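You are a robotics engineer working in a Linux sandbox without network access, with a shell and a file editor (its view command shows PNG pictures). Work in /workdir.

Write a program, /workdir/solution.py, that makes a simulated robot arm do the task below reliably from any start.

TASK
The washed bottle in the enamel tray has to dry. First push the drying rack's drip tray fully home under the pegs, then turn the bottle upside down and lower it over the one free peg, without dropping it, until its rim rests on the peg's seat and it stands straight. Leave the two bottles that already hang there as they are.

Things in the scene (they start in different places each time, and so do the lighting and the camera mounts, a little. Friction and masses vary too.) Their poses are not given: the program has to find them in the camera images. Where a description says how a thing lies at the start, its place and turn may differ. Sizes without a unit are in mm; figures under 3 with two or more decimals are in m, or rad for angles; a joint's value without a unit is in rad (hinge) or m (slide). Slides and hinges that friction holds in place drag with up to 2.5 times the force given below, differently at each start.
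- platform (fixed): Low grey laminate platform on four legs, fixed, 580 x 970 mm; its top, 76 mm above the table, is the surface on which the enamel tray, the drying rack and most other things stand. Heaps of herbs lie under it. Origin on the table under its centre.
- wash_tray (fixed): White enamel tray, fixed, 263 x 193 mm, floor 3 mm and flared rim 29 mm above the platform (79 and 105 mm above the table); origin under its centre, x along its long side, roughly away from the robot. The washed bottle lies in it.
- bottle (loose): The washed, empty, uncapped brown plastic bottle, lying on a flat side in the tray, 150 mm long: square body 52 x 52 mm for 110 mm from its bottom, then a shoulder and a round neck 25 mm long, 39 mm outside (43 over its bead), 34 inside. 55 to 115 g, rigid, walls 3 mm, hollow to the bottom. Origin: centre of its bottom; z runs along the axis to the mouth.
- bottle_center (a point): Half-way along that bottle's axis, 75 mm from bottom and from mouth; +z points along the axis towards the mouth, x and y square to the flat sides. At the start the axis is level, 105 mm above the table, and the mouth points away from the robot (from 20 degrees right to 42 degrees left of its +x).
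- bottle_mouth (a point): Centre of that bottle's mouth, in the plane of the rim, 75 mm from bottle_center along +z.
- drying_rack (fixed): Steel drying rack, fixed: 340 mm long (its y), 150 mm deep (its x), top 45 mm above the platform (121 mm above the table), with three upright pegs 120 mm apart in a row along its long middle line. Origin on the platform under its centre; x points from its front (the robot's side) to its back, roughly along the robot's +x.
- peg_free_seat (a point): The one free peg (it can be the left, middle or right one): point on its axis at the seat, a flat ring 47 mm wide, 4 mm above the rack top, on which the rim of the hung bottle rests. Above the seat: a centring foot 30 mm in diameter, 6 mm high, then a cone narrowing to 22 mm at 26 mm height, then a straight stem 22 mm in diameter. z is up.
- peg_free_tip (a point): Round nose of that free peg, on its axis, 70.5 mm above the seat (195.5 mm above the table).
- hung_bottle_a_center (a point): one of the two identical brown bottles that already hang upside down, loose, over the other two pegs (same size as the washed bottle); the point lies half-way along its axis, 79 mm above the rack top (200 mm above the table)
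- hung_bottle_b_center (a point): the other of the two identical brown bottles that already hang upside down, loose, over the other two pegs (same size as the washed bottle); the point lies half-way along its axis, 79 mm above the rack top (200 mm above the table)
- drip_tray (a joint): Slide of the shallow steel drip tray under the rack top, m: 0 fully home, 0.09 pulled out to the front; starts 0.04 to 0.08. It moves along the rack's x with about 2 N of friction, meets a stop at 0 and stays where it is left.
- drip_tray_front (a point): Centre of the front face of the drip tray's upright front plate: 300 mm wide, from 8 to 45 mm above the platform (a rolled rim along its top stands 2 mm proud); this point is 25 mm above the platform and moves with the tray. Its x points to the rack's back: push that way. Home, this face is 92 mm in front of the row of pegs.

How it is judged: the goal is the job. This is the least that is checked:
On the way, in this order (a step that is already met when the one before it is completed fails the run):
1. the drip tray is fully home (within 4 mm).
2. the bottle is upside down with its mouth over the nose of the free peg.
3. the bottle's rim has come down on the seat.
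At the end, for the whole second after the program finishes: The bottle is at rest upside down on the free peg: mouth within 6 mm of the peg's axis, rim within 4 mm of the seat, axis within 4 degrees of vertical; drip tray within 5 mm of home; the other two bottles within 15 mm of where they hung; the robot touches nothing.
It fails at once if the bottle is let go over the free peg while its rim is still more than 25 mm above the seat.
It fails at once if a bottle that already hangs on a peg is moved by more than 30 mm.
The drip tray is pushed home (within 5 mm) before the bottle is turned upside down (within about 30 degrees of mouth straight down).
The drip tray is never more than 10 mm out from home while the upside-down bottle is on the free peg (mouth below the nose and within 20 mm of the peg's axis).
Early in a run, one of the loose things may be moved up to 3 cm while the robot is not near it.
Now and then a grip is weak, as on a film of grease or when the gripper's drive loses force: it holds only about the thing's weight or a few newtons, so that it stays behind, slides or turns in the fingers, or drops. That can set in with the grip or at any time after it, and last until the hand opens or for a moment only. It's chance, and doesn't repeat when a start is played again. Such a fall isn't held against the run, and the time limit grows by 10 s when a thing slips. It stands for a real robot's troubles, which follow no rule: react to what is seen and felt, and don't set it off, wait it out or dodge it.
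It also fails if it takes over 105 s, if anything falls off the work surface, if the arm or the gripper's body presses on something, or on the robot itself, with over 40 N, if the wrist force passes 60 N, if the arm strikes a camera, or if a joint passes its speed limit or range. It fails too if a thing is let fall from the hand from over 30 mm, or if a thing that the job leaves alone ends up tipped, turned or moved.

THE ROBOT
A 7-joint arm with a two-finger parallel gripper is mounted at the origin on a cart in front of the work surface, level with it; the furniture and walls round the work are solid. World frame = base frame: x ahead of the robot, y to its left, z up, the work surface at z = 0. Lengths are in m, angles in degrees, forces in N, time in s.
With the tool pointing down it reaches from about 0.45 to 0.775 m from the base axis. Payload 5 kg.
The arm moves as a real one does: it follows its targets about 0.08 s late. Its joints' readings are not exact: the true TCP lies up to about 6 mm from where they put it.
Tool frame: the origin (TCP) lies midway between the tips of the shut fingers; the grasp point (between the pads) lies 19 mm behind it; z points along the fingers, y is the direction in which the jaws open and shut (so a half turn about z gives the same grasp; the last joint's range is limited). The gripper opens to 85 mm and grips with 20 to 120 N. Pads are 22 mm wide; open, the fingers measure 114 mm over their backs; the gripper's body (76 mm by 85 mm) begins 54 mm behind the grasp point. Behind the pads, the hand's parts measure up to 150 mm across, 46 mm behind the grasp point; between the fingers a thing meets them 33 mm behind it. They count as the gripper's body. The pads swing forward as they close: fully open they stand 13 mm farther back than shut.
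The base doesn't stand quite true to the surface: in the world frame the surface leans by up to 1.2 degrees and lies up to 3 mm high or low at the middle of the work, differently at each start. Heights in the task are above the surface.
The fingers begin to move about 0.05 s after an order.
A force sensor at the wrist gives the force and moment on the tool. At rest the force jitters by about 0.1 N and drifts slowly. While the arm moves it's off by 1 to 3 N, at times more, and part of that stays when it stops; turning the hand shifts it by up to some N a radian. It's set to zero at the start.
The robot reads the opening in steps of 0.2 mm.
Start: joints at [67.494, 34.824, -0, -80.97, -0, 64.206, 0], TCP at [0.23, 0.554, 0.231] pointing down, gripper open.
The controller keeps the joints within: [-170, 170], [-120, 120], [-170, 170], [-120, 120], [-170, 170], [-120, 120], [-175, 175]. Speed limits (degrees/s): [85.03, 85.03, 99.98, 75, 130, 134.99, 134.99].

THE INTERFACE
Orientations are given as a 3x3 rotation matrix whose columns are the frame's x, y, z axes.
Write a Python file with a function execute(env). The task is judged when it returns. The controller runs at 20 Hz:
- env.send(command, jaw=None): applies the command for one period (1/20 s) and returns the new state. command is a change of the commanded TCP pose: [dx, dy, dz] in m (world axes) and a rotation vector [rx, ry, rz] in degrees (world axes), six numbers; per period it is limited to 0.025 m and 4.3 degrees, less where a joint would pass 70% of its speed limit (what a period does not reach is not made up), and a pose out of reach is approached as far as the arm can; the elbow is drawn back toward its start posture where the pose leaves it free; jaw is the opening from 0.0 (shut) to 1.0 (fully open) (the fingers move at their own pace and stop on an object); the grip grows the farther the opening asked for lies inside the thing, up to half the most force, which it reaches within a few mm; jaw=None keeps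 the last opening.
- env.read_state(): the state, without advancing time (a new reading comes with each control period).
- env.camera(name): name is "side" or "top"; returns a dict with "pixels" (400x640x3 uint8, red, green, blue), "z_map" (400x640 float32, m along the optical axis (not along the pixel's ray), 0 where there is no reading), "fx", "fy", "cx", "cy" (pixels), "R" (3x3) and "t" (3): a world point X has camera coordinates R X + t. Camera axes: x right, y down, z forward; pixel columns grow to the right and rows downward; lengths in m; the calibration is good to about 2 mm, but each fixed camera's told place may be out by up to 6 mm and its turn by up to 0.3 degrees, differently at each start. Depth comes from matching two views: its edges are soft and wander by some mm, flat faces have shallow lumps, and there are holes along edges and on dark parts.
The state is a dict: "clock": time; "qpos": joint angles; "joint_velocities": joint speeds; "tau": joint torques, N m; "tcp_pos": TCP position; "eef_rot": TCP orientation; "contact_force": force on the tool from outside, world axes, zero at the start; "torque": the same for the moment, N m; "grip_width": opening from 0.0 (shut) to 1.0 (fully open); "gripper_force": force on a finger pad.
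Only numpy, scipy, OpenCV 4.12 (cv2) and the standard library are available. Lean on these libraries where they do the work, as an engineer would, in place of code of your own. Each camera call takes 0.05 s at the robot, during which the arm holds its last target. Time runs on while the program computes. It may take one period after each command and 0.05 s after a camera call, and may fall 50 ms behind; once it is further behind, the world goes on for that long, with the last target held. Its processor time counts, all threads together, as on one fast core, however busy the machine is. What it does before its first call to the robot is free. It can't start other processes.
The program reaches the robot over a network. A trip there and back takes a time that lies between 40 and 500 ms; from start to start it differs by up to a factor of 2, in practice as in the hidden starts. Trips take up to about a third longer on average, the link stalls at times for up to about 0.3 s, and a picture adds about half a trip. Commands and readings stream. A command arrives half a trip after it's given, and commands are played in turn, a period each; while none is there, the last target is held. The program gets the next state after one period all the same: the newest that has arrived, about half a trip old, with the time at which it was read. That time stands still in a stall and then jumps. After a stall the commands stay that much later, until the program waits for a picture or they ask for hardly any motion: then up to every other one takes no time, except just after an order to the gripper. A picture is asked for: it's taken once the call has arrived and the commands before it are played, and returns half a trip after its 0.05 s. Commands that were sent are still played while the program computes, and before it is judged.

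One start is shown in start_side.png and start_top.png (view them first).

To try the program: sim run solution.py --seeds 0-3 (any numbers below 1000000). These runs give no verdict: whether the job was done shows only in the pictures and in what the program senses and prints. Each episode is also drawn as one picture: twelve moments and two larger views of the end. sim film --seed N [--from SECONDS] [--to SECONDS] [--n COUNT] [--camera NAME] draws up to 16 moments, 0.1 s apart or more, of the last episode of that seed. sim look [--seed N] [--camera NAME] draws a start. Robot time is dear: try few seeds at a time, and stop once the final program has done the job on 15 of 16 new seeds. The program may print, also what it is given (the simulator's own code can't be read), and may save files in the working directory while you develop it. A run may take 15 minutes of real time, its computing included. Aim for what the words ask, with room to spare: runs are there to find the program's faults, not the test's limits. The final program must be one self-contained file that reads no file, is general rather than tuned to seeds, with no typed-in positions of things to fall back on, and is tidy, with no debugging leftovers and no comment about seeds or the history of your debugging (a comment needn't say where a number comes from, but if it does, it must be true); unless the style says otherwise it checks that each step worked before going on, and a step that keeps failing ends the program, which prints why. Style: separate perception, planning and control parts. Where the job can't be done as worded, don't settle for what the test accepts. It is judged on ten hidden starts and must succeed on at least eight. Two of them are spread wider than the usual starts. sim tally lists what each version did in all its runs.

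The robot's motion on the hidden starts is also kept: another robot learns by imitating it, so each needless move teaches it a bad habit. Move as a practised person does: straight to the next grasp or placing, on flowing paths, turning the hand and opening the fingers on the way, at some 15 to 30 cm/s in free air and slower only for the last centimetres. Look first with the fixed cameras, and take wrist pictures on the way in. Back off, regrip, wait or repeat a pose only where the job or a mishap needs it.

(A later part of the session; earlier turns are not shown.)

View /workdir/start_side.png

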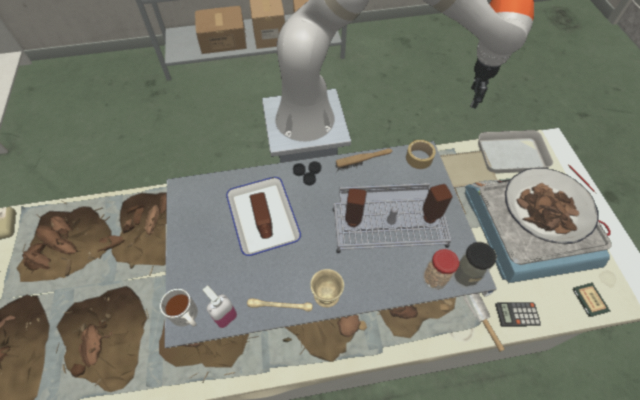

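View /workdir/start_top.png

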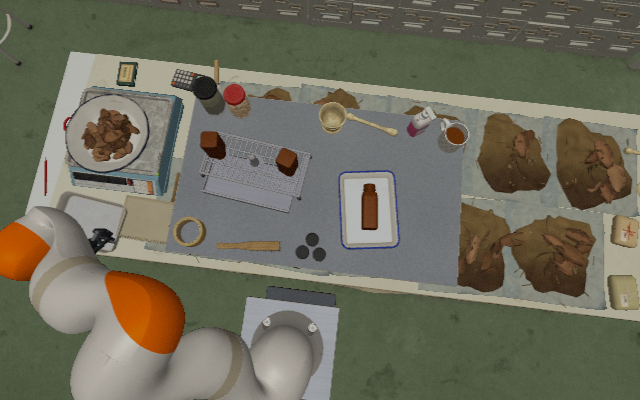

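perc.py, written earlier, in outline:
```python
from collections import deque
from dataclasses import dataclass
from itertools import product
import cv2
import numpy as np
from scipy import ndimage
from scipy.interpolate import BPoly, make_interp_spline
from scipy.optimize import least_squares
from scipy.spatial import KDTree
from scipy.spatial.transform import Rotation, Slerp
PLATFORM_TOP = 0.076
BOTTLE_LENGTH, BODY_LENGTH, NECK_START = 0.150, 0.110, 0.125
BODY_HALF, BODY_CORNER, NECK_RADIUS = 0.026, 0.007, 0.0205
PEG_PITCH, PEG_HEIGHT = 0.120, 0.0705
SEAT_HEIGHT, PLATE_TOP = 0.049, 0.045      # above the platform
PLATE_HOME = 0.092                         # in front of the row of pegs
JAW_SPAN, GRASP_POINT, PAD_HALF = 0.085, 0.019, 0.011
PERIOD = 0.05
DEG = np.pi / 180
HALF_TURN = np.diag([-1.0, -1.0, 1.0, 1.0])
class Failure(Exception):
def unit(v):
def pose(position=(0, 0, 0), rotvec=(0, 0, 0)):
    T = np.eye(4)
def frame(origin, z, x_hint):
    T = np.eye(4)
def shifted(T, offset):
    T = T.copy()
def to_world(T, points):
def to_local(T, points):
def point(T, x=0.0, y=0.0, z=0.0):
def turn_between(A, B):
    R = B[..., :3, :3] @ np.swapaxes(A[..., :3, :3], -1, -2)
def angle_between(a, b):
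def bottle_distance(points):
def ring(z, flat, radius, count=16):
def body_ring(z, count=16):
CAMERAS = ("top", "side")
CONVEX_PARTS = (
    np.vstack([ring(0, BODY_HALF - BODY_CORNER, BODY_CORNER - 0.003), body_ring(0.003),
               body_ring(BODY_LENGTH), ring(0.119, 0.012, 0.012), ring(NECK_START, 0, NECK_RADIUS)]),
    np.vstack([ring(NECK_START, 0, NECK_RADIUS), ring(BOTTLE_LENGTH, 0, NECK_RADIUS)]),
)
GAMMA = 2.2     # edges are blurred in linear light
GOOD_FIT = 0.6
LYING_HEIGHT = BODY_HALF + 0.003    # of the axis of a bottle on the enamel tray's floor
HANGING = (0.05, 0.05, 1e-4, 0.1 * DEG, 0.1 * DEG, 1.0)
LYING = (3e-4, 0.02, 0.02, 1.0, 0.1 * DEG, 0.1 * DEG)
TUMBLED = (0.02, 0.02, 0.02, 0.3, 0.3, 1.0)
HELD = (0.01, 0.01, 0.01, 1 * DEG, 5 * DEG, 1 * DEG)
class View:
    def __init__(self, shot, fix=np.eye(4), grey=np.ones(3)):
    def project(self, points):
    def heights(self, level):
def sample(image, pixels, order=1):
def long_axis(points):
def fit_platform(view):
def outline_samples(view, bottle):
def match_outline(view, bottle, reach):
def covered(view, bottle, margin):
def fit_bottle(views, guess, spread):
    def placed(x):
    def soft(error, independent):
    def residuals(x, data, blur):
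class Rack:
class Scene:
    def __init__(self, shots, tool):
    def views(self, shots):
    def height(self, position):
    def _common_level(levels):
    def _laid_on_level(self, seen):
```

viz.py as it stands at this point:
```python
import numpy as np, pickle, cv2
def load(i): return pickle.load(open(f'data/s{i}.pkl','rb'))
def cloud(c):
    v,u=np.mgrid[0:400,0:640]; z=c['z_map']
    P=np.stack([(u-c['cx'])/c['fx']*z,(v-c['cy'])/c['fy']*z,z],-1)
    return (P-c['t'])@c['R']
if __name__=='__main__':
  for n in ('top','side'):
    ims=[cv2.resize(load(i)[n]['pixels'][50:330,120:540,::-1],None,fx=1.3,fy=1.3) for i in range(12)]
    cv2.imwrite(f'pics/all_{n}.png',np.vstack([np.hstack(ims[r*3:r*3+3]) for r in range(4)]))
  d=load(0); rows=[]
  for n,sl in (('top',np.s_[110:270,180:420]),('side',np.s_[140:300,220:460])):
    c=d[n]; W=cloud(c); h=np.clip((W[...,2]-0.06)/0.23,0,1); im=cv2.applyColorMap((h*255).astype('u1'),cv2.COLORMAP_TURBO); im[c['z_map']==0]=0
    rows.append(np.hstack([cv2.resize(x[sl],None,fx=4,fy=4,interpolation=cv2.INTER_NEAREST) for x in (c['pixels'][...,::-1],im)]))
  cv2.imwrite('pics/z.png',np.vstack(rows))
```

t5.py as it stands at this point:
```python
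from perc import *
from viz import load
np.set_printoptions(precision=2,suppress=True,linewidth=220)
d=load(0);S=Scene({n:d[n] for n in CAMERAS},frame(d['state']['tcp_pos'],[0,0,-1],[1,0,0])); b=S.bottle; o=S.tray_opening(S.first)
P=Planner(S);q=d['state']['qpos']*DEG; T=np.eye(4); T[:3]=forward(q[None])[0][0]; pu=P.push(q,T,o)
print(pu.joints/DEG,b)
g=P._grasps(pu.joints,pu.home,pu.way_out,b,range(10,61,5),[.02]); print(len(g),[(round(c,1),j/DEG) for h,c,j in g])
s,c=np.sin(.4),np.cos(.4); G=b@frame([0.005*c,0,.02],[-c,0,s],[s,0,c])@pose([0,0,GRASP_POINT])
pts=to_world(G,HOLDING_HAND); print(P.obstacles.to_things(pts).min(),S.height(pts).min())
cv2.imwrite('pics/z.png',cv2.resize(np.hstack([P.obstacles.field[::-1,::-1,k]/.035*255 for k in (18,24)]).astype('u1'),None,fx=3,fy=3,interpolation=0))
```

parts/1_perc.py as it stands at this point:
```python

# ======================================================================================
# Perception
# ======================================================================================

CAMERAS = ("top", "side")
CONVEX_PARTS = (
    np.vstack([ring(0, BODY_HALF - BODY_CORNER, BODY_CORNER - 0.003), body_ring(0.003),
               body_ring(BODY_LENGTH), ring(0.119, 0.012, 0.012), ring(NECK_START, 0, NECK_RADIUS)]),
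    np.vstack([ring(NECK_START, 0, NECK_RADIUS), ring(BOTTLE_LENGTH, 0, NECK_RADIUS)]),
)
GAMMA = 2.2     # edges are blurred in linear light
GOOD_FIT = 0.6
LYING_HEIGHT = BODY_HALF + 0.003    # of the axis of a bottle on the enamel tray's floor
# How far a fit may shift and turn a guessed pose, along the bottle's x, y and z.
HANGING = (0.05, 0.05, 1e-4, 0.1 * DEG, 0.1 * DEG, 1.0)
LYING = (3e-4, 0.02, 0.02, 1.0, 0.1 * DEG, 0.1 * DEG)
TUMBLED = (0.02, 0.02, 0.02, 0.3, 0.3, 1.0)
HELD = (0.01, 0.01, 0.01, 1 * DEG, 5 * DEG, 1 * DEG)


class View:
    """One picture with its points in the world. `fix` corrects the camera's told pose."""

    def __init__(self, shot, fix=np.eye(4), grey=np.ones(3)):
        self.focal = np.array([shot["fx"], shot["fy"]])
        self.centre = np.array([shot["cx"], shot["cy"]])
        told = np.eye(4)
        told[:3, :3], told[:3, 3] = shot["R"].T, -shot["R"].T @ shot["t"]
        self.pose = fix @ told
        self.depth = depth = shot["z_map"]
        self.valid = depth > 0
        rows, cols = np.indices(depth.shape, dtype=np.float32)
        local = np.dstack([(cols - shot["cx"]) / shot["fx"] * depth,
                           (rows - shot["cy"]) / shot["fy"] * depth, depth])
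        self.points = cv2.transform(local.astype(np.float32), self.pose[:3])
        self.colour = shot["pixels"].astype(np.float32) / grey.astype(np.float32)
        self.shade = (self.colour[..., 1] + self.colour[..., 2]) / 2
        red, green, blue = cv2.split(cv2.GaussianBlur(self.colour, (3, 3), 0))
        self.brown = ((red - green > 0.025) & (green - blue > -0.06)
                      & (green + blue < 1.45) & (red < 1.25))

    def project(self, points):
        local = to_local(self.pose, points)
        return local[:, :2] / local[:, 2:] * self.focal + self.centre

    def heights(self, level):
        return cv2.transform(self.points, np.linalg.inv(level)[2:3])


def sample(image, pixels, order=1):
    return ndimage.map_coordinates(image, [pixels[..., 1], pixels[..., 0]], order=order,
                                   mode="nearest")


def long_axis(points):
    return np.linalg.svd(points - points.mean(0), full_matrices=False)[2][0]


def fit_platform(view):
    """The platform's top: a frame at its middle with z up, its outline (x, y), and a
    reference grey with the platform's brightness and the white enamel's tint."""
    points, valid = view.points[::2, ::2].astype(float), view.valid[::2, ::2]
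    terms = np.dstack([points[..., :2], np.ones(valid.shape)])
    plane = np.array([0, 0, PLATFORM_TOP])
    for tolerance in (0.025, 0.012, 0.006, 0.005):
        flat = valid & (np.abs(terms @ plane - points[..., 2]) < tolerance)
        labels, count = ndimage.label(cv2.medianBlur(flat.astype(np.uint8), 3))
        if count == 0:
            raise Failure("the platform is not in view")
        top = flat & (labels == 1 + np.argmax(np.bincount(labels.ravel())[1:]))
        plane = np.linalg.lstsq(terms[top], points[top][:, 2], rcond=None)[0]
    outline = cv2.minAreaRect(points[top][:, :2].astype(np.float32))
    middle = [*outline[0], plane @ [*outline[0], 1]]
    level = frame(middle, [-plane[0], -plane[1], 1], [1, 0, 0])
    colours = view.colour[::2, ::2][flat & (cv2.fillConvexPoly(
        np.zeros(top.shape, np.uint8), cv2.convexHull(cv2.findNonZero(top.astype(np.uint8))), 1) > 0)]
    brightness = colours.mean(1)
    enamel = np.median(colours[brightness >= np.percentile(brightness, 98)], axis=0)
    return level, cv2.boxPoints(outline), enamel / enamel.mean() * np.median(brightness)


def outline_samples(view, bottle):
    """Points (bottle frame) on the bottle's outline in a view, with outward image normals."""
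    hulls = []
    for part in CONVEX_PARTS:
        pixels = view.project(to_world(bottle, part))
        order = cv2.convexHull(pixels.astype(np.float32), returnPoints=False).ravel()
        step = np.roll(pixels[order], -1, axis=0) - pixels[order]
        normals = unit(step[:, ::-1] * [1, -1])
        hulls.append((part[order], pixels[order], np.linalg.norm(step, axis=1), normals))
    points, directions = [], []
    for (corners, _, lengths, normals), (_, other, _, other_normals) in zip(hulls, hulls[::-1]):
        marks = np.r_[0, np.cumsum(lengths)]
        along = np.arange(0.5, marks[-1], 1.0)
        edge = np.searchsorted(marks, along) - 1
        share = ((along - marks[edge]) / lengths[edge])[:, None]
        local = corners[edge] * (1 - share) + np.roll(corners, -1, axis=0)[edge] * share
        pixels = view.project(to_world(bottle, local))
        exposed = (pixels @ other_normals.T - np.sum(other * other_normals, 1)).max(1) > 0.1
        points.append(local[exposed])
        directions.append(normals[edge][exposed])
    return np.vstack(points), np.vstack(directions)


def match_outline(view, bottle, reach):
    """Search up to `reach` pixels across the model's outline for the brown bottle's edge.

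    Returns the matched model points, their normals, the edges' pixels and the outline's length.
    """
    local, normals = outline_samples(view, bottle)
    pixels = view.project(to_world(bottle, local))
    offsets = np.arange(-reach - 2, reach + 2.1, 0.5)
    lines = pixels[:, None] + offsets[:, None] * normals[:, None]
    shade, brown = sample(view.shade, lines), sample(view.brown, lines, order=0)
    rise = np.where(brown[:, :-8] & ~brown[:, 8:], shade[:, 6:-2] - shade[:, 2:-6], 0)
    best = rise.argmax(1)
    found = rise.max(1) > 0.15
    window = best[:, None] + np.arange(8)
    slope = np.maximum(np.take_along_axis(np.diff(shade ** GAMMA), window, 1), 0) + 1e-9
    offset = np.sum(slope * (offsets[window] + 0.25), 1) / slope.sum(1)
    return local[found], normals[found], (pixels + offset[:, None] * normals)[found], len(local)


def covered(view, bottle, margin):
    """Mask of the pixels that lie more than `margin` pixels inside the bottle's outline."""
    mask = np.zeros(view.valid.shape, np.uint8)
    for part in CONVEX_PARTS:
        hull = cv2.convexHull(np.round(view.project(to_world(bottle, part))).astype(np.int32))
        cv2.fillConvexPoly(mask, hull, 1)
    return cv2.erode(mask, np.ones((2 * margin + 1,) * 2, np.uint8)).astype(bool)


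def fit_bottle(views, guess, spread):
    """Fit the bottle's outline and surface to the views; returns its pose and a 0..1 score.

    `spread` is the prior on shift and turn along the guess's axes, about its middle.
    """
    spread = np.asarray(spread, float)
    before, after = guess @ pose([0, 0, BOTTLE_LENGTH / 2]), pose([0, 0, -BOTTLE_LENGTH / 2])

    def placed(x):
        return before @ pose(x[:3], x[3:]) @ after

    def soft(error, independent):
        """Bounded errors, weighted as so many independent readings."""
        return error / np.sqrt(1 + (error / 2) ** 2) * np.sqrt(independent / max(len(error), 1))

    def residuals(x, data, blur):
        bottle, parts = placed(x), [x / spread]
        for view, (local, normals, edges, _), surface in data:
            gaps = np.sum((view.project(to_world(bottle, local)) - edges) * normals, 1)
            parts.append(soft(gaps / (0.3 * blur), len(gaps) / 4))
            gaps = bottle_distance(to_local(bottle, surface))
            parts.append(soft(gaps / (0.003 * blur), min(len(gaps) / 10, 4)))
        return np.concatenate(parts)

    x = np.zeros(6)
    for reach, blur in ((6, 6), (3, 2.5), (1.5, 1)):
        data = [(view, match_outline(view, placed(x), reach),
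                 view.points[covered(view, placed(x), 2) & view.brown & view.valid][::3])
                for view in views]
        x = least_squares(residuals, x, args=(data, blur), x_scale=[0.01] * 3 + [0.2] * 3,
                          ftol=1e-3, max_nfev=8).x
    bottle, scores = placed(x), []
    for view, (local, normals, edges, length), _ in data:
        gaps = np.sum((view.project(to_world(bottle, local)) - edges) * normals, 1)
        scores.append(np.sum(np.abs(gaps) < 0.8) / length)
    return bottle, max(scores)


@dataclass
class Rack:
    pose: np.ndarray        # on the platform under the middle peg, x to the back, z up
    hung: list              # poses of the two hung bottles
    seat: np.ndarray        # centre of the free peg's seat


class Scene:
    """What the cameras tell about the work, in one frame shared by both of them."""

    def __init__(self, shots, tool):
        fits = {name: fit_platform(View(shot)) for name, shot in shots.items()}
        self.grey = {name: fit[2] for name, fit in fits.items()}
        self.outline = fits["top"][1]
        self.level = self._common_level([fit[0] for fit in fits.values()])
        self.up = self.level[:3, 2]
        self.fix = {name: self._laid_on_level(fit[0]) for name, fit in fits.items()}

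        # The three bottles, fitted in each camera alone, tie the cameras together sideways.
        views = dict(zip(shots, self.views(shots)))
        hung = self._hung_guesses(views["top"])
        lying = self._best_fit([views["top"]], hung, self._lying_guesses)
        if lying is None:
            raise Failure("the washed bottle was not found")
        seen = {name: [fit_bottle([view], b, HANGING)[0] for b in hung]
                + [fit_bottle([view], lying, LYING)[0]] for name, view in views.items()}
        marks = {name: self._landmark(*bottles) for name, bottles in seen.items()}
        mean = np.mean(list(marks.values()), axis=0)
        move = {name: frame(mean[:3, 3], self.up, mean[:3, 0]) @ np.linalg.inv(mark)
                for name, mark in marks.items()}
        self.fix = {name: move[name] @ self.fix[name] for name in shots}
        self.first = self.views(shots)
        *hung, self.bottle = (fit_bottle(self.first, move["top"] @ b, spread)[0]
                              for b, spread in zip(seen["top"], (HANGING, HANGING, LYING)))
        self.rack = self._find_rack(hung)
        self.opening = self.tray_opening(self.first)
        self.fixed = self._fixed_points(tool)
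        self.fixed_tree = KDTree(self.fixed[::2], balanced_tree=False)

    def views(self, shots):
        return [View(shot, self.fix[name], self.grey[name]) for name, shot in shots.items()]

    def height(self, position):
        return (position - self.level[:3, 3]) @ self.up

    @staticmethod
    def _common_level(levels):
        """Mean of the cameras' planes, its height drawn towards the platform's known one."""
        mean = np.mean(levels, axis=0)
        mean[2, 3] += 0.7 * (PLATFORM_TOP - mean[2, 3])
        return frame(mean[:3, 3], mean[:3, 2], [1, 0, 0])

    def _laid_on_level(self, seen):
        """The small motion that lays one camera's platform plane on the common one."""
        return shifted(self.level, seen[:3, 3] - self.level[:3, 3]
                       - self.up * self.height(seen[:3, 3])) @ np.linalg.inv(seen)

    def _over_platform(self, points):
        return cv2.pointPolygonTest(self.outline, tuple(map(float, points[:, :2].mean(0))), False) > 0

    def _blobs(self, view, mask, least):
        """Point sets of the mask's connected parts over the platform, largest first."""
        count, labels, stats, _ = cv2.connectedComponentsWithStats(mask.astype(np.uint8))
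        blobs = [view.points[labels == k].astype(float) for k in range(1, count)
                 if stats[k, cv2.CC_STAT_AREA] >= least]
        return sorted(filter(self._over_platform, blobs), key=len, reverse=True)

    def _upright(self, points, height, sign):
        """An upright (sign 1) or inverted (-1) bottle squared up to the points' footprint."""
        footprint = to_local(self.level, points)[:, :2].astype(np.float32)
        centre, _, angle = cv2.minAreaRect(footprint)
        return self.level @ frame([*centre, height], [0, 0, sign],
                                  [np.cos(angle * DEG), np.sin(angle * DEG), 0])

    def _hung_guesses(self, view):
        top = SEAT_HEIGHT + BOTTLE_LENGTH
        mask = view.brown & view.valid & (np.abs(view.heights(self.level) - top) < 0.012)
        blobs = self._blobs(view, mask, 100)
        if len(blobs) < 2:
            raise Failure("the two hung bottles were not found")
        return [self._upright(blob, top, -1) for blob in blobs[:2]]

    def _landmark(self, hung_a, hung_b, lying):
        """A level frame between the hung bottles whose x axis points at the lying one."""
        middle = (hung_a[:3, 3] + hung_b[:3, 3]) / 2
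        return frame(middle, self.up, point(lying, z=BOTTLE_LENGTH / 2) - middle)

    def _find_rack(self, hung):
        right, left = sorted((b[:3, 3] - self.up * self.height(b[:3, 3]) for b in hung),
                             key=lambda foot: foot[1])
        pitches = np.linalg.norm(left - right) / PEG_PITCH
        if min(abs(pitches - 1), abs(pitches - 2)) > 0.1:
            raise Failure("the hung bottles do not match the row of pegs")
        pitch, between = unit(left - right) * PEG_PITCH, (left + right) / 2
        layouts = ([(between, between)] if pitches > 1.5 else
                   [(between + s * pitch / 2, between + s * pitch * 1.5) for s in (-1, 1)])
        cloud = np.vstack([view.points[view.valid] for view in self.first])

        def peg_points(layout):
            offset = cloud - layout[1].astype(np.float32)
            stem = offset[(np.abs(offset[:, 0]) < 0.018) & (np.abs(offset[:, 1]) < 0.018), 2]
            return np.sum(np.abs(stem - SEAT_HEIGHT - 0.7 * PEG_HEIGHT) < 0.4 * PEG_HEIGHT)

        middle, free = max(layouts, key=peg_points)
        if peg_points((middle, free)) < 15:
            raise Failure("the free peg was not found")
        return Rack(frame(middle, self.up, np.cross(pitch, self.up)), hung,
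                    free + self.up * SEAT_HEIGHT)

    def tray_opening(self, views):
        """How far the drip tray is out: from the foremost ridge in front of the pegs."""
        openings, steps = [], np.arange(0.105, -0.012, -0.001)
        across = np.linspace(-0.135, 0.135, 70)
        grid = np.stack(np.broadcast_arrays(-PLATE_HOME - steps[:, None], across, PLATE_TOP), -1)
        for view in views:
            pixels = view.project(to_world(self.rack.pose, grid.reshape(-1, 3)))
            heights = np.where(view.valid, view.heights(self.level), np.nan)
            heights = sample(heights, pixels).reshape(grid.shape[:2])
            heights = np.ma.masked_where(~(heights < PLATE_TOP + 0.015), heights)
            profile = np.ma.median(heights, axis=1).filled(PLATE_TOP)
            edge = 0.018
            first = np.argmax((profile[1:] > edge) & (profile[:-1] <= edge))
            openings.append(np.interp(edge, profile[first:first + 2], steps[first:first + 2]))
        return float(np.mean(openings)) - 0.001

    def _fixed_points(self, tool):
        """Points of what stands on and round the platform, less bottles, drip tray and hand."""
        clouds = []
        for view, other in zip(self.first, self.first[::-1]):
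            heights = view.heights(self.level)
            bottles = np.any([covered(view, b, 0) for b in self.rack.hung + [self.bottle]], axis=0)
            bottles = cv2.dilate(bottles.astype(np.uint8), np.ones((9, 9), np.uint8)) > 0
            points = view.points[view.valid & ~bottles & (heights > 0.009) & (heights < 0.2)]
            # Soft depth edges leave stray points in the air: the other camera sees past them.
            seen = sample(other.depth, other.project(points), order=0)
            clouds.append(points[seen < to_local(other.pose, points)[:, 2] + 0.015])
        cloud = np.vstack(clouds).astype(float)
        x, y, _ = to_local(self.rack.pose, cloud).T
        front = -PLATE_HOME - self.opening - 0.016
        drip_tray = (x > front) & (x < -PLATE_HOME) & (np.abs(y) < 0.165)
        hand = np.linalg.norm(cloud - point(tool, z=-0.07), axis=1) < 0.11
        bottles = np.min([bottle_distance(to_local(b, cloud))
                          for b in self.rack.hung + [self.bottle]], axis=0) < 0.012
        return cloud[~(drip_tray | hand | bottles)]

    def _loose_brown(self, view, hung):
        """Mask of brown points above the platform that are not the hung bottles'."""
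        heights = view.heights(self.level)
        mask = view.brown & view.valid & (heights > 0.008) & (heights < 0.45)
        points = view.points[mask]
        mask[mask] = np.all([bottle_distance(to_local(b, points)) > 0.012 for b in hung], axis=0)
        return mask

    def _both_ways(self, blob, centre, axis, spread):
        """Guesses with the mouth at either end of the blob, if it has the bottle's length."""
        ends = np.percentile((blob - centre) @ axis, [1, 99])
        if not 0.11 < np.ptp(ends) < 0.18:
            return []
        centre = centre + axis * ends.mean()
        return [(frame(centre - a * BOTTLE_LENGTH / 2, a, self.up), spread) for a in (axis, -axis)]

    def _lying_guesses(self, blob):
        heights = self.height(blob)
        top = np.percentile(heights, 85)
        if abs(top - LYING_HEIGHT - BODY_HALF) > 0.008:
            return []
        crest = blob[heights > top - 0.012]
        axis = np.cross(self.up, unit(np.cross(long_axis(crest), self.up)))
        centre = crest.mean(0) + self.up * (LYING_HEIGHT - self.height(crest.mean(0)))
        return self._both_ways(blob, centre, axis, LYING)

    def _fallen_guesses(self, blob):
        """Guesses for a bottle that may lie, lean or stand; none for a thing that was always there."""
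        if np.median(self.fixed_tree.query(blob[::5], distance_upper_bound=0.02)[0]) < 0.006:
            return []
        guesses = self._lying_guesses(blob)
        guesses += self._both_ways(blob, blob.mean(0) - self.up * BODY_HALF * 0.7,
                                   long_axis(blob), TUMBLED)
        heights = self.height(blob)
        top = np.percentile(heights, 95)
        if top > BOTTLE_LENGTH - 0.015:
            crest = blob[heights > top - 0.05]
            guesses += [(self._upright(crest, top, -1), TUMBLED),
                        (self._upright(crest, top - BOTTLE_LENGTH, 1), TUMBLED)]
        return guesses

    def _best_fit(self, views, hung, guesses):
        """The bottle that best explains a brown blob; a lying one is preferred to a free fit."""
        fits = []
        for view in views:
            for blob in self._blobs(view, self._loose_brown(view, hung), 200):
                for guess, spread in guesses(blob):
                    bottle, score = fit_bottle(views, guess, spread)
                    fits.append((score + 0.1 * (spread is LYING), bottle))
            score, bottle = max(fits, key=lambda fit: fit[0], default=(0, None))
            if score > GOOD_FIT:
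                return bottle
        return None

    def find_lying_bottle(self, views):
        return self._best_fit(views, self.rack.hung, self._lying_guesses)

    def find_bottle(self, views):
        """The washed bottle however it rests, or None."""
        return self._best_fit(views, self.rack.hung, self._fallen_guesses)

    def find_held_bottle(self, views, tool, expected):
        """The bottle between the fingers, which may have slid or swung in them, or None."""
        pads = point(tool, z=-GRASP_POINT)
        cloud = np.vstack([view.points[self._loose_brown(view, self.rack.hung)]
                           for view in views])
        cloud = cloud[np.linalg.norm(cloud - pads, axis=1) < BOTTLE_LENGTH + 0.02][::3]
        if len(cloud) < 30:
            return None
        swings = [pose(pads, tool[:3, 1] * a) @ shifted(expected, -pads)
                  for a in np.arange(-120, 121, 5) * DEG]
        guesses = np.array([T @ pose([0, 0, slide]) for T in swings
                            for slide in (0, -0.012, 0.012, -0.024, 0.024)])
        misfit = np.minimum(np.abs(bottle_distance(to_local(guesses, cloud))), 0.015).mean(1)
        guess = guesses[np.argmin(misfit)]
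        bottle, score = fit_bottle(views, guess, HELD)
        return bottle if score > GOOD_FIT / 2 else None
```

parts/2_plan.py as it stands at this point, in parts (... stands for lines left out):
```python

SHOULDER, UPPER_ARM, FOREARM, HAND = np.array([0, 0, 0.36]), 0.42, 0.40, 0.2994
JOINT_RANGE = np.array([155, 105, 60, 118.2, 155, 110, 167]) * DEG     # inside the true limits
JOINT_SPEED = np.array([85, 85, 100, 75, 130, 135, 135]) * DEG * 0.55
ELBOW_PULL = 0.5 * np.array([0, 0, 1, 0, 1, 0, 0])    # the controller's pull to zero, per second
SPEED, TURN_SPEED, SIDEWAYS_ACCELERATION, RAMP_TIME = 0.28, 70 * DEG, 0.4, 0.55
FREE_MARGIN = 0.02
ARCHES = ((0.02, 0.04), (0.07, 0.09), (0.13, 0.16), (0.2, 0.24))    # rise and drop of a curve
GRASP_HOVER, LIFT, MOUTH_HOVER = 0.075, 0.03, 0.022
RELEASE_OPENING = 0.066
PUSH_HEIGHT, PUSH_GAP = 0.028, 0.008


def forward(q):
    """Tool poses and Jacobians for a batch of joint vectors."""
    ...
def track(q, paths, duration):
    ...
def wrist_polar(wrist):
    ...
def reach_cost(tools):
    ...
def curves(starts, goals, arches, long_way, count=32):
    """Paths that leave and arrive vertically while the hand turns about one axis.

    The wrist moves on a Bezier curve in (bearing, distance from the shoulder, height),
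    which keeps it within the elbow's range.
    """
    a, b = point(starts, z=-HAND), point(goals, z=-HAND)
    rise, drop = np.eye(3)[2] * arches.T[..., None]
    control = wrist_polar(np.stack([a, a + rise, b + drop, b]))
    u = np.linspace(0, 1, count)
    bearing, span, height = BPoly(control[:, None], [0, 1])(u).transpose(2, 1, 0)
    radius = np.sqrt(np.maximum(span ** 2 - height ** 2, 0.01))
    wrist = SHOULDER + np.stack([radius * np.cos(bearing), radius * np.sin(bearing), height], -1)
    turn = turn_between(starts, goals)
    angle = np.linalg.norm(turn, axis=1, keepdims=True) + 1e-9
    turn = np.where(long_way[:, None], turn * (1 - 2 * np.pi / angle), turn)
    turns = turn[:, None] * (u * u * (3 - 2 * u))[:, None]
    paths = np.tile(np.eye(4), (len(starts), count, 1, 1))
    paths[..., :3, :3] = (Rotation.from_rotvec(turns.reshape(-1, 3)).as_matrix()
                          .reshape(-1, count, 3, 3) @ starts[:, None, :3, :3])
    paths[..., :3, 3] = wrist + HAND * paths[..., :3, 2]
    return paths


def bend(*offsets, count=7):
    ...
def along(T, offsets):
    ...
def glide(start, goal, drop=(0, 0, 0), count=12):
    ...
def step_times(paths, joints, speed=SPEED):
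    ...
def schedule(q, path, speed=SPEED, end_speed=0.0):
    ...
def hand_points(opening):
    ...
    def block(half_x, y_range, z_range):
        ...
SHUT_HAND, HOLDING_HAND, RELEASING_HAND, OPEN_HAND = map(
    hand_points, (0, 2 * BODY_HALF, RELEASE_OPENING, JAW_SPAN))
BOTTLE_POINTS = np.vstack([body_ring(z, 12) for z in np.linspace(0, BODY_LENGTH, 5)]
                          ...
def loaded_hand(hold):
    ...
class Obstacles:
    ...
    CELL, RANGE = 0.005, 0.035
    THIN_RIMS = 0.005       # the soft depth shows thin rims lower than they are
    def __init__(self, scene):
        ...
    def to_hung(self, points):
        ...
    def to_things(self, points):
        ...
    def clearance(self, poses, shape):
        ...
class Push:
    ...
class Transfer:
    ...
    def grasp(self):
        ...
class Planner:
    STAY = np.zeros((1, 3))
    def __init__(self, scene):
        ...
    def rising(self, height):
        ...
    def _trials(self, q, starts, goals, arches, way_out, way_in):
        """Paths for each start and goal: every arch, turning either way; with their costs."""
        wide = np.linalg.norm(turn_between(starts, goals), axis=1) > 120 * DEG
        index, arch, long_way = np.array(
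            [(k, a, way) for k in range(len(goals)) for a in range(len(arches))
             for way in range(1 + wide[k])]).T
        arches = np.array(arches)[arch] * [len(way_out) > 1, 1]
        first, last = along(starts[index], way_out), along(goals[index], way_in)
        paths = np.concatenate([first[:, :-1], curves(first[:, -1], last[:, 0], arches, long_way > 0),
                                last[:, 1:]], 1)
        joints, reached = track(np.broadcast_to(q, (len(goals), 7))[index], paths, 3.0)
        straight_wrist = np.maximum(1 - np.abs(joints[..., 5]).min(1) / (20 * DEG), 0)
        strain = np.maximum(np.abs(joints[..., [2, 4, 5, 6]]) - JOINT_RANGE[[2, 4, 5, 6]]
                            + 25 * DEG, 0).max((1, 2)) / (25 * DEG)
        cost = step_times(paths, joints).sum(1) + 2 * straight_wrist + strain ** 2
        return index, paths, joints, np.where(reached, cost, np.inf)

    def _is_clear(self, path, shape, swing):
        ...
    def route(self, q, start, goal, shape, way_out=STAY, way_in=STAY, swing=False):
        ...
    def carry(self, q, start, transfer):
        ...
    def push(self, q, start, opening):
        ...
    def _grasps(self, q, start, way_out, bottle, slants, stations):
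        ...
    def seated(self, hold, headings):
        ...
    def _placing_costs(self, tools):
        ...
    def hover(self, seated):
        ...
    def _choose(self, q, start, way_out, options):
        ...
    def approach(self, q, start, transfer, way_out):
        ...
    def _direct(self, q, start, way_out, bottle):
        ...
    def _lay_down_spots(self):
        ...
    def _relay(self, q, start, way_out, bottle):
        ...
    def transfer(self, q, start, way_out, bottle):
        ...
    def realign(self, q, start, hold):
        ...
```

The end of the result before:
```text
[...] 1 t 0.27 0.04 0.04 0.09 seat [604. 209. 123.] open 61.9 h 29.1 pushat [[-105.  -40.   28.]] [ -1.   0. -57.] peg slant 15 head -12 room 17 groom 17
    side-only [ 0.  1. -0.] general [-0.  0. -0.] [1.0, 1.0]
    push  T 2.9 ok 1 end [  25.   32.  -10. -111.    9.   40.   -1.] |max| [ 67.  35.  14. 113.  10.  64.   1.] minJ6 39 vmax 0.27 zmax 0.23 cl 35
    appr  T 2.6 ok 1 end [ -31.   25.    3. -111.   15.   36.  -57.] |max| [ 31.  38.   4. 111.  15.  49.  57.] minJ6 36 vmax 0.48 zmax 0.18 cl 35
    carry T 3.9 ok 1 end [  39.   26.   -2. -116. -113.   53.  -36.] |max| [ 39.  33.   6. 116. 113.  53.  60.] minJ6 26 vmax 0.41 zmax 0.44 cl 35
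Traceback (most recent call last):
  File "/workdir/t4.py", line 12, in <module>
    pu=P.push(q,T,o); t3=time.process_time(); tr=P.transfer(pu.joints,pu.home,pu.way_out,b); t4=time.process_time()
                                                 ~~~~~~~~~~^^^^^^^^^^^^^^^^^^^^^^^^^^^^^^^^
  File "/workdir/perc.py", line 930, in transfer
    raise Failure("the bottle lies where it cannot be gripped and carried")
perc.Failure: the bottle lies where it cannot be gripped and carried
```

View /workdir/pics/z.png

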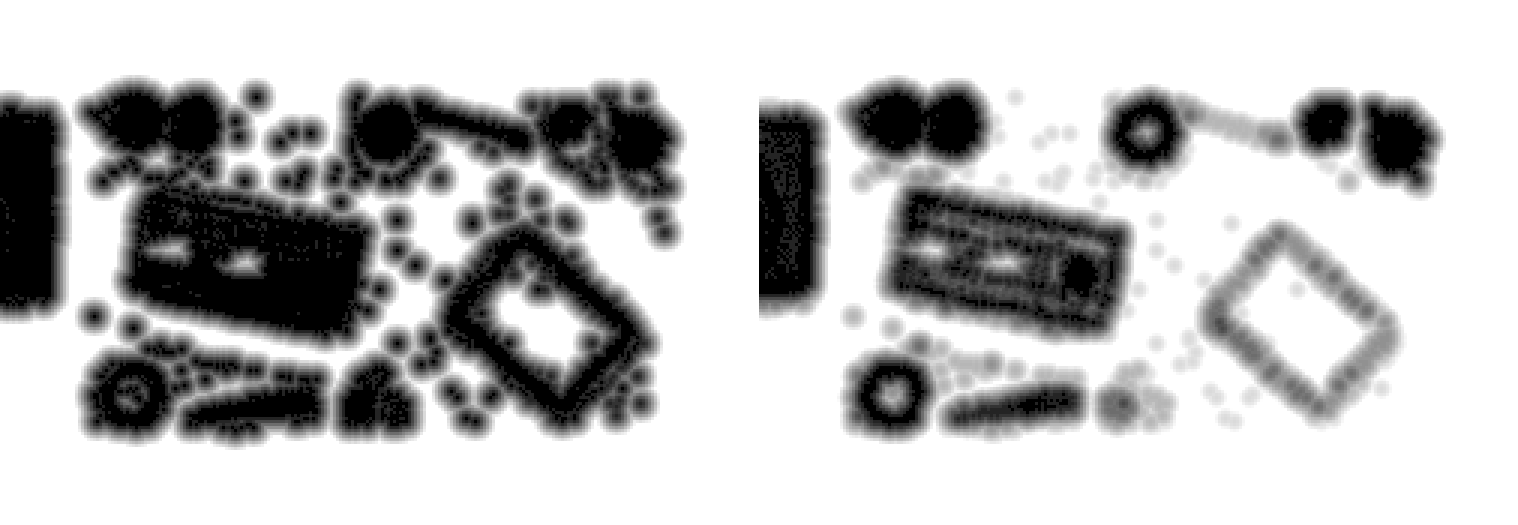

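```bash
cd /workdir; python3 - <<'E'
s=open('parts/1_perc.py').read()
s=s.replace('''            points = view.points[view.valid & ~bottles & (heights > 0.009) & (heights < 0.2)]
''','''            raised = cv2.medianBlur((view.valid & (heights > 0.009)).astype(np.uint8), 3) > 0
            points = view.points[raised & view.valid & ~bottles & (heights < 0.2)]
''')
open('parts/1_perc.py','w').write(s)
E
cat parts/0_head.py parts/1_perc.py parts/2_plan.py > perc.py
cat > t5.py <<'E'
from perc import *
import perc
from viz import load
np.set_printoptions(precision=0,suppress=True,linewidth=250)
for i in (0,2):
  d=load(i);S=Scene({n:d[n] for n in CAMERAS},frame(d['state']['tcp_pos'],[0,0,-1],[1,0,0])); b=S.bottle
  P=Planner(S);q=d['state']['qpos']*DEG; T=np.eye(4); T[:3]=forward(q[None])[0][0]; pu=P.push(q,T,S.opening)
  o=P._is_clear; n=[0]
  def w(path,shape,swing):
    r=o(path,shape,swing); n[0]+=1
    if n[0]<7: print(r,swing,P.obstacles.clearance(path,shape)*1e3,'\n   ',P.obstacles.to_hung(point(path,z=-GRASP_POINT)[:,None]-P.rising(.13)).min(1)*1e3)
    return r
  P._is_clear=w
  print(P._direct(pu.joints,pu.home,pu.way_out,b) is not None,n)
  v=S.first[1]; blob=S._blobs(v,S._loose_brown(v,S.rack.hung),200)
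  for bl in blob:
    for g,s in S._lying_guesses(bl):
      f,sc=fit_bottle([v],g,s); print((g-b)[:3,3]*1e3,(f-b)[:3,3]*1e3,sc,(fit_bottle([v],f,s)[0]-b)[:3,3]*1e3)
E
python3 t5.py
```

```text
False True [32. 32. 28. 23. 14.  8.  6.  3.  3.  5. 11.  7.  5.  4.  5.  7. 12. 18. 15.  8. 11. 18. 29. 26. 18. 10.  9. 16. 23. 29. 31. 29.] 
    [513. 511. 508. 502. 494. 484. 472. 459. 444. 428. 410. 390. 368. 348. 327. 306. 285. 264. 243. 222. 201. 182. 164. 148. 134. 122. 112. 104.  98.  94.  91.  90.]
True True [32. 34. 34. 32. 29. 28. 29. 25. 25. 32. 35. 35. 35. 35. 35. 35. 35. 35. 35. 35. 35. 35. 35. 34. 28. 26. 28. 32. 35. 35. 34. 29.] 
    [513. 512. 508. 499. 489. 478. 466. 454. 440. 424. 407. 388. 368. 348. 328. 306. 285. 263. 242. 221. 201. 182. 164. 148. 134. 122. 112. 104.  98.  93.  91.  90.]
False False [ 35.  35.  35.  35.  33.  20.   6.  -6. -17. -23. -20. -17.   9.  16.  29.  35.  35.  35.  35.  35.  35.  35.  35.  35.  35.  35.  35.  35.  35.  35.  35.  35.] 
    [100.  97.  92.  85.  75.  63.  49.  36.  26.  15.  13.  34.  59.  87. 116. 146. 178. 210. 242. 274. 305. 335. 363. 390. 414. 437. 456. 473. 486. 496. 502. 504.]
False False [ 35.  35.  35.  35.  33.  20.   7.  -5. -16. -21. -20. -18.   9.  20.  35.  35.  35.  35.  35.  35.  35.  35.  35.  35.  35.  35.  35.  35.  35.  35.  35.  35.] 
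    [100.  97.  92.  84.  74.  62.  49.  36.  25.  14.  13.  33.  59.  86. 116. 146. 178. 210. 242. 274. 305. 335. 364. 391. 415. 437. 457. 474. 487. 497. 502. 504.]
False False [ 35.  35.  35.  35.  33.  20.   7.   2.  -3. -12. -21. -17.  10.  35.  35.  35.  35.  35.  35.  35.  35.  35.  35.  35.  35.  35.  35.  35.  35.  35.  35.  35.] 
    [100.  96.  91.  84.  73.  61.  48.  34.  23.  12.  11.  33.  58.  86. 115. 146. 178. 210. 242. 275. 306. 337. 366. 392. 417. 440. 459. 476. 489. 498. 503. 504.]
False False [35. 35. 35. 35. 33. 26. 26. 29. 16.  8. 17. 25. 35. 35. 35. 35. 35. 35. 35. 35. 35. 35. 35. 35. 35. 35. 35. 35. 35. 35. 35. 35.] 
    [100.  95.  90.  82.  72.  59.  45.  31.  19.   9.   8.  31.  57.  85. 115. 146. 178. 211. 244. 276. 309. 340. 369. 396. 421. 444. 463. 480. 492. 501. 505. 504.]
False [64]
[ 1. -8.  1.] [-2. -5.  1.] 1.0 [-3. -5.  1.]
[ 93. 110.   2.] [ 88. 110.   2.] 0.6097560975609756 [ 88. 110.   2.]
False True [33. 35. 35. 35. 35. 35. 35. 35. 35. 35. 35. 34. 18. 15. 18. 35. 35. 35. 35. 35. 35. 28. 19. 18. 28. 35. 33. 33. 33. 32. 29. 23.] 
    [453. 451. 446. 435. 423. 410. 394. 376. 356. 335. 312. 288. 263. 237. 211. 185. 159. 134. 110.  89.  72.  60.  48.  40.  41.  50.  62.  73.  83.  89.  93.  92.]
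True True [33. 35. 35. 35. 35. 35. 35. 35. 35. 35. 35. 35. 35. 35. 35. 35. 35. 35. 35. 35. 35. 31. 28. 31. 35. 35. 35. 35. 35. 35. 33. 23.] 
    [453. 451. 443. 435. 425. 412. 396. 378. 358. 337. 314. 290. 264. 238. 212. 186. 160. 135. 111.  90.  73.  62.  50.  42.  44.  53.  64.  75.  84.  91.  93.  92.]
False False [ 35.  35.  35.  35.  35.  35.  35.  27.   5. -12. -22. -20. -24.  -6.  25.  35.  35.  35.  35.  35.  35.  35.  35.  35.  35.  35.  35.  35.  35.  35.  35.  35.] 
    [122. 121. 120. 119. 120. 111.  96.  78.  58.  36.  12. -10. -15.  11.  39.  70. 101. 134. 167. 200. 232. 264. 294. 323. 349. 373. 395. 413. 427. 438. 445. 447.]
False False [ 35.  35.  35.  35.  35.  35.  35.  29.   9.  -8. -23. -19. -17.  -4.  26.  35.  35.  35.  35.  35.  35.  35.  35.  35.  35.  35.  35.  35.  35.  35.  35.  35.] 
    [122. 120. 119. 119. 119. 111.  96.  78.  58.  36.  12. -11. -15.  11.  39.  69. 101. 134. 167. 200. 232. 264. 294. 323. 350. 374. 395. 413. 428. 439. 445. 447.]
False False [35. 35. 35. 35. 35. 35. 35. 33. 14.  6.  2.  5.  2. 13. 30. 35. 35. 35. 35. 35. 35. 35. 35. 35. 35. 35. 35. 35. 35. 35. 35. 35.] 
    [122. 119. 118. 117. 116. 111.  96.  78.  58.  36.  12. -11. -17.   9.  38.  69. 101. 134. 167. 200. 233. 265. 295. 324. 351. 376. 397. 415. 430. 440. 446. 447.]
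False False [35. 35. 35. 35. 35. 35. 35. 35. 31. 19. 11. 11. 23. 35. 35. 35. 35. 35. 35. 35. 35. 35. 35. 35. 35. 35. 35. 35. 35. 35. 35. 35.] 
    [122. 118. 115. 113. 112. 112.  96.  78.  58.  36.  13.  -9. -18.   8.  37.  69. 101. 134. 168. 201. 235. 267. 298. 327. 354. 379. 401. 419. 433. 442. 447. 447.]
False [70]
[ 1. -4.  0.] [-0. -0.  0.] 1.0 [-0. -0.  0.]
[134.  65.   2.] [132.  63.   2.] 0.6065573770491803 [132.  63.   2.]
```

```bash
cd /workdir; python3 - <<'E'
s=open('parts/2_plan.py').read()
s=s.replace('''ARCHES = ((0.02, 0.04), (0.07, 0.09), (0.13, 0.16), (0.2, 0.24))    # rise and drop of a curve
''','''# Shapes of a curve: how far it rises, how far it drops, whether it tucks in towards the base.
ARCHES = ((0.02, 0.04, 0), (0.09, 0.09, 0), (0.03, 0.04, 1), (0.1, 0.08, 1), (0.13, 0.16, 0),
          (0.18, 0.06, 1), (0.2, 0.24, 0), (0.26, 0.12, 1), (0.36, 0.16, 1))
TUCKED_SPAN = 0.43
''')
s=s.replace('''    rise, drop = np.eye(3)[2] * arches.T[..., None]
    control = wrist_polar(np.stack([a, a + rise, b + drop, b]))
''','''    rise, drop = np.eye(3)[2] * arches.T[:2, :, None]
    control = wrist_polar(np.stack([a, a + rise, b + drop, b]))
    control[1:3, :, 1] += arches[:, 2] * (TUCKED_SPAN - control[1:3, :, 1])
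''')
s=s.replace("* [len(way_out) > 1, 1]","* [len(way_out) > 1, 1, 1]")
open('parts/2_plan.py','w').write(s)
E
cat parts/0_head.py parts/1_perc.py parts/2_plan.py > perc.py;export OMP_NUM_THREADS=1 OPENBLAS_NUM_THREADS=1;  python3 t4.py
```

```text
0 t 0.33 0.06 0.05 0.18 seat [533.  53. 127.] open 56.8 h 28.3 pushat [[-105.   60.   28.]] [ -0.   1. -57.] peg slant 50 head -64 room 24 groom 12
    side-only [-2. -5.  1.] general [ 0. -0.  0.] [0.99, 1.0]
    push  T 2.4 ok 1 end [  42.   33.  -12. -108.   11.   40.   35.] |max| [ 67.  35.  16. 110.  12.  64.  36.] minJ6 40 vmax 0.28 zmax 0.23 cl 35
    appr  T 3.8 ok 1 end [-56.  48.  -7. -87.  51.  79.  40.] |max| [ 56.  48.  12. 112.  53.  80.  40.] minJ6 44 vmax 0.47 zmax 0.21 cl 33
    carry T 3.4 ok 1 end [ 13.  21.  16. -97. -48.  72. 111.] |max| [ 63.  55.  21. 111.  48.  73. 112.] minJ6 50 vmax 0.51 zmax 0.36 cl 35
1 t 0.29 0.05 0.05 0.10 seat [604. 209. 123.] open 61.9 h 29.1 pushat [[-105.  -40.   28.]] [ -1.   0. -57.] peg slant 15 head -12 room 17 groom 17
    side-only [ 0.  1. -0.] general [-0.  0. -0.] [1.0, 1.0]
    push  T 2.9 ok 1 end [  25.   32.  -10. -111.    9.   40.   -1.] |max| [ 67.  35.  14. 113.  10.  64.   1.] minJ6 39 vmax 0.27 zmax 0.23 cl 35
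    appr  T 2.6 ok 1 end [ -31.   25.    3. -111.   15.   36.  -57.] |max| [ 31.  38.   4. 111.  15.  49.  57.] minJ6 36 vmax 0.48 zmax 0.18 cl 35
    carry T 3.9 ok 1 end [  39.   26.   -2. -116. -113.   53.  -36.] |max| [ 39.  33.   6. 116. 113.  53.  60.] minJ6 26 vmax 0.41 zmax 0.44 cl 35
2 t 0.28 0.07 0.05 0.21 seat [609. 239. 130.] open 49.9 h 28.7 pushat [[-105.   20.   28.]] [  0.   1. -57.] peg slant 45 head -11 room 28 groom 14
    side-only [-0. -0.  0.] general [-0.  0.  0.] [1.0, 1.0]
    push  T 2.5 ok 1 end [ 40.  37. -11. -99.  11.  44.  33.] |max| [ 67.  37.  15. 101.  12.  64.  33.] minJ6 44 vmax 0.20 zmax 0.23 cl 35
    appr  T 4.0 ok 1 end [-50.  42.  -5. -96.  65.  55.  55.] |max| [ 50.  42.  11. 111.  68.  56.  55.] minJ6 47 vmax 0.38 zmax 0.24 cl 30
    carry T 4.0 ok 1 end [  42.   21.  -10. -100.  -50.   35.   82.] |max| [ 58.  50.  13. 100.  64.  47.  82.] minJ6 30 vmax 0.48 zmax 0.38 cl 28
3 t 0.29 0.04 0.05 0.26 seat [617. 211. 125.] open 47.1 h 29.0 pushat [[-105.   20.   28.]] [  1.   0. -57.] peg slant 10 head -72 room 35 groom 17
    side-only [ 0.  1. -0.] general [-0.  0.  0.] [1.0, 1.0]
    push  T 3.0 ok 1 end [  22.   32.  -11. -110.   10.   37.    3.] |max| [ 67.  35.  15. 113.  11.  64.   3.] minJ6 37 vmax 0.28 zmax 0.23 cl 35
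    appr  T 2.7 ok 1 end [ -31.   29.   -0. -103.   10.   39.  -42.] |max| [ 31.  37.   5. 103.  11.  46.  42.] minJ6 39 vmax 0.41 zmax 0.18 cl 33
    carry T 4.0 ok 1 end [ 43.  58.  -2. -60. -68. 105. -56.] |max| [ 43.  58.  13. 111.  71. 107.  56.] minJ6 30 vmax 0.52 zmax 0.41 cl 29
4 t 0.27 0.04 0.05 0.13 seat [588.  19. 124.] open 66.5 h 29.0 pushat [[-105.    0.   28.]] [ -1.  -0. -57.] peg slant 15 head 68 room 35 groom 16
    side-only [ 0.  1. -0.] general [-0.  0.  0.] [1.0, 0.99]
    push  T 2.8 ok 1 end [  31.   32.  -12. -110.   11.   40.   22.] |max| [ 67.  35.  17. 112.  12.  64.  22.] minJ6 39 vmax 0.25 zmax 0.23 cl 35
    appr  T 3.2 ok 1 end [ -43.   30.    3. -101.   12.   39.  -50.] |max| [ 43.  38.   5. 101.  13.  49.  51.] minJ6 39 vmax 0.44 zmax 0.18 cl 26
    carry T 3.3 ok 1 end [-37.  38.  15. -96.  70.  76.  50.] |max| [ 45.  38.  15. 103.  70.  83.  52.] minJ6 30 vmax 0.37 zmax 0.36 cl 35
5 t 0.28 0.04 0.05 0.19 seat [623. 255. 130.] open 41.0 h 28.9 pushat [[-105.    0.   28.]] [ -0.   1. -57.] peg slant 10 head -44 room 35 groom 17
    side-only [2. 5. 0.] general [-0. -0. -0.] [1.0, 1.0]
    push  T 2.9 ok 1 end [  26.   33.  -11. -108.   11.   40.   13.] |max| [ 67.  35.  16. 110.  12.  64.  13.] minJ6 40 vmax 0.26 zmax 0.23 cl 35
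    appr  T 3.4 ok 1 end [ -49.   30.   -2. -103.   14.   43.  -63.] |max| [ 49.  37.   6. 113.  15.  47.  63.] minJ6 42 vmax 0.43 zmax 0.18 cl 35
    carry T 4.5 ok 1 end [ 57.  47. -16. -83. -72.  76. -53.] |max| [ 57.  47.  16. 104.  73.  78.  64.] minJ6 34 vmax 0.47 zmax 0.44 cl 35
6 t 0.27 0.04 0.05 0.63 seat [591. 158. 126.] open 64.4 h 28.9 pushat [[-105.   80.   28.]] [ -1. -10. -56.] RELAY slant -0 head 173 room -61 groom 19
    side-only [0. 0. 0.] general [0. 0. 0.] [1.0, 0.99]
    push  T 2.9 ok 1 end [  37.   32.  -17. -112.    0.   42.   25.] |max| [ 67.  35.  21. 115.   1.  64.  25.] minJ6 42 vmax 0.25 zmax 0.23 cl 35
    appr  T 3.1 ok 1 end [-30.  34.  -4. -93.   2.  54. -69.] |max| [ 30.  37.  11. 112.   6.  54.  69.] minJ6 47 vmax 0.49 zmax 0.19 cl 35
    carry T 2.2 ok 1 end [-18.  56.   5. -65.  -4.  61. -86.] |max| [31. 56.  6. 95.  5. 67. 86.] minJ6 45 vmax 0.45 zmax 0.17 cl 35
7 t 0.27 0.05 0.05 0.10 seat [572.  28. 126.] open 61.7 h 29.1 pushat [[-105.    0.   28.]] [ -1.  -9. -56.] peg slant 10 head 68 room 35 groom 17
    side-only [ 0.  1. -0.] general [ 0.  0. -0.] [1.0, 1.0]
    push  T 2.7 ok 1 end [  41.   33.  -17. -111.    2.   42.   31.] |max| [ 67.  35.  20. 113.   2.  64.  31.] minJ6 42 vmax 0.26 zmax 0.23 cl 35
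    appr  T 3.2 ok 1 end [ -44.   24.    3. -112.   13.   40.  -69.] |max| [ 44.  37.  10. 112.  13.  51.  69.] minJ6 40 vmax 0.49 zmax 0.18 cl 31
    carry T 3.5 ok 1 end [ -37.   38.   13. -101.   75.   81.   42.] |max| [ 46.  38.  13. 113.  76.  89.  71.] minJ6 29 vmax 0.39 zmax 0.37 cl 35
8 t 0.27 0.04 0.05 0.10 seat [660.  51. 125.] open 66.2 h 28.9 pushat [[-105.    0.   28.]] [ -0.  -0. -57.] peg slant 15 head 84 room 35 groom 16
    side-only [-0. -0. -0.] general [-0.  0.  0.] [1.0, 1.0]
    push  T 2.9 ok 1 end [  26.   34.  -10. -106.    9.   41.    4.] |max| [ 67.  35.  14. 108.  10.  64.   4.] minJ6 41 vmax 0.27 zmax 0.23 cl 35
    appr  T 2.8 ok 1 end [ -26.   26.   -5. -109.   11.   32.  -23.] |max| [ 26.  41.   7. 109.  11.  51.  24.] minJ6 32 vmax 0.39 zmax 0.18 cl 35
    carry T 3.1 ok 1 end [-29.  52.  18. -69.  59.  86.  61.] |max| [ 29.  52.  18. 110.  60.  90.  61.] minJ6 22 vmax 0.45 zmax 0.36 cl 31
9 t 0.27 0.04 0.05 0.17 seat [574. 300. 122.] open 58.3 h 28.9 pushat [[-105.   20.   28.]] [ -1.  -0. -57.] peg slant 10 head -44 room 35 groom 17
    side-only [0. 1. 0.] general [0. 0. 0.] [1.0, 1.0]
    push  T 2.7 ok 1 end [  32.   31.  -11. -112.    9.   39.    9.] |max| [ 67.  35.  14. 114.  10.  64.  10.] minJ6 39 vmax 0.28 zmax 0.23 cl 35
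    appr  T 3.5 ok 1 end [-42.  31.  -6. -99.  13.  44. -51.] |max| [ 42.  37.   9. 113.  14.  48.  51.] minJ6 42 vmax 0.41 zmax 0.19 cl 35
    carry T 5.8 ok 1 end [  37.   50.   26.  -81.   88. -102.  129.] |max| [ 44.  50.  26. 100.  89. 102. 129.] minJ6 1 vmax 0.58 zmax 0.51 cl 35
10 t 0.28 0.03 0.05 0.12 seat [580. 149. 128.] open 50.2 h 29.1 pushat [[-105.   40.   28.]] [ -1.   1. -57.] peg slant 15 head -28 room 20 groom 17
    side-only [-1. -1. -0.] general [-0.  0.  0.] [1.0, 1.0]
    push  T 2.6 ok 1 end [  35.   32.  -12. -109.   11.   41.   25.] |max| [ 67.  35.  16. 111.  12.  64.  26.] minJ6 41 vmax 0.25 zmax 0.23 cl 35
    appr  T 3.6 ok 1 end [ -39.   30.   -7. -102.   12.   35.  -25.] |max| [ 39.  36.  11. 113.  13.  48.  28.] minJ6 35 vmax 0.41 zmax 0.18 cl 35
    carry T 4.2 ok 1 end [  42.   26.   -4. -115.  -97.   62.  -40.] |max| [ 42.  37.  12. 115.  97.  62.  48.] minJ6 26 vmax 0.44 zmax 0.46 cl 35
11 t 0.27 0.03 0.05 0.10 seat [558. 239. 122.] open 45.1 h 28.9 pushat [[-105.    0.   28.]] [  6.  -1. -57.] peg slant 10 head -24 room 21 groom 17
    side-only [-1. -0.  0.] general [0. 0. 0.] [1.0, 1.0]
    push  T 2.4 ok 1 end [  49.   33.  -15. -111.    6.   33.   42.] |max| [ 67.  35.  19. 113.   7.  64.  43.] minJ6 33 vmax 0.32 zmax 0.23 cl 33
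    appr  T 3.5 ok 1 end [ -33.   26.   -7. -108.   16.   40.  -56.] |max| [ 39.  35.  11. 114.  16.  43.  57.] minJ6 36 vmax 0.44 zmax 0.22 cl 29
    carry T 4.2 ok 1 end [  55.   33.   -7. -111.  -95.   70.  -37.] |max| [ 55.  34.  10. 111.  96.  70.  58.] minJ6 30 vmax 0.46 zmax 0.44 cl 35
```

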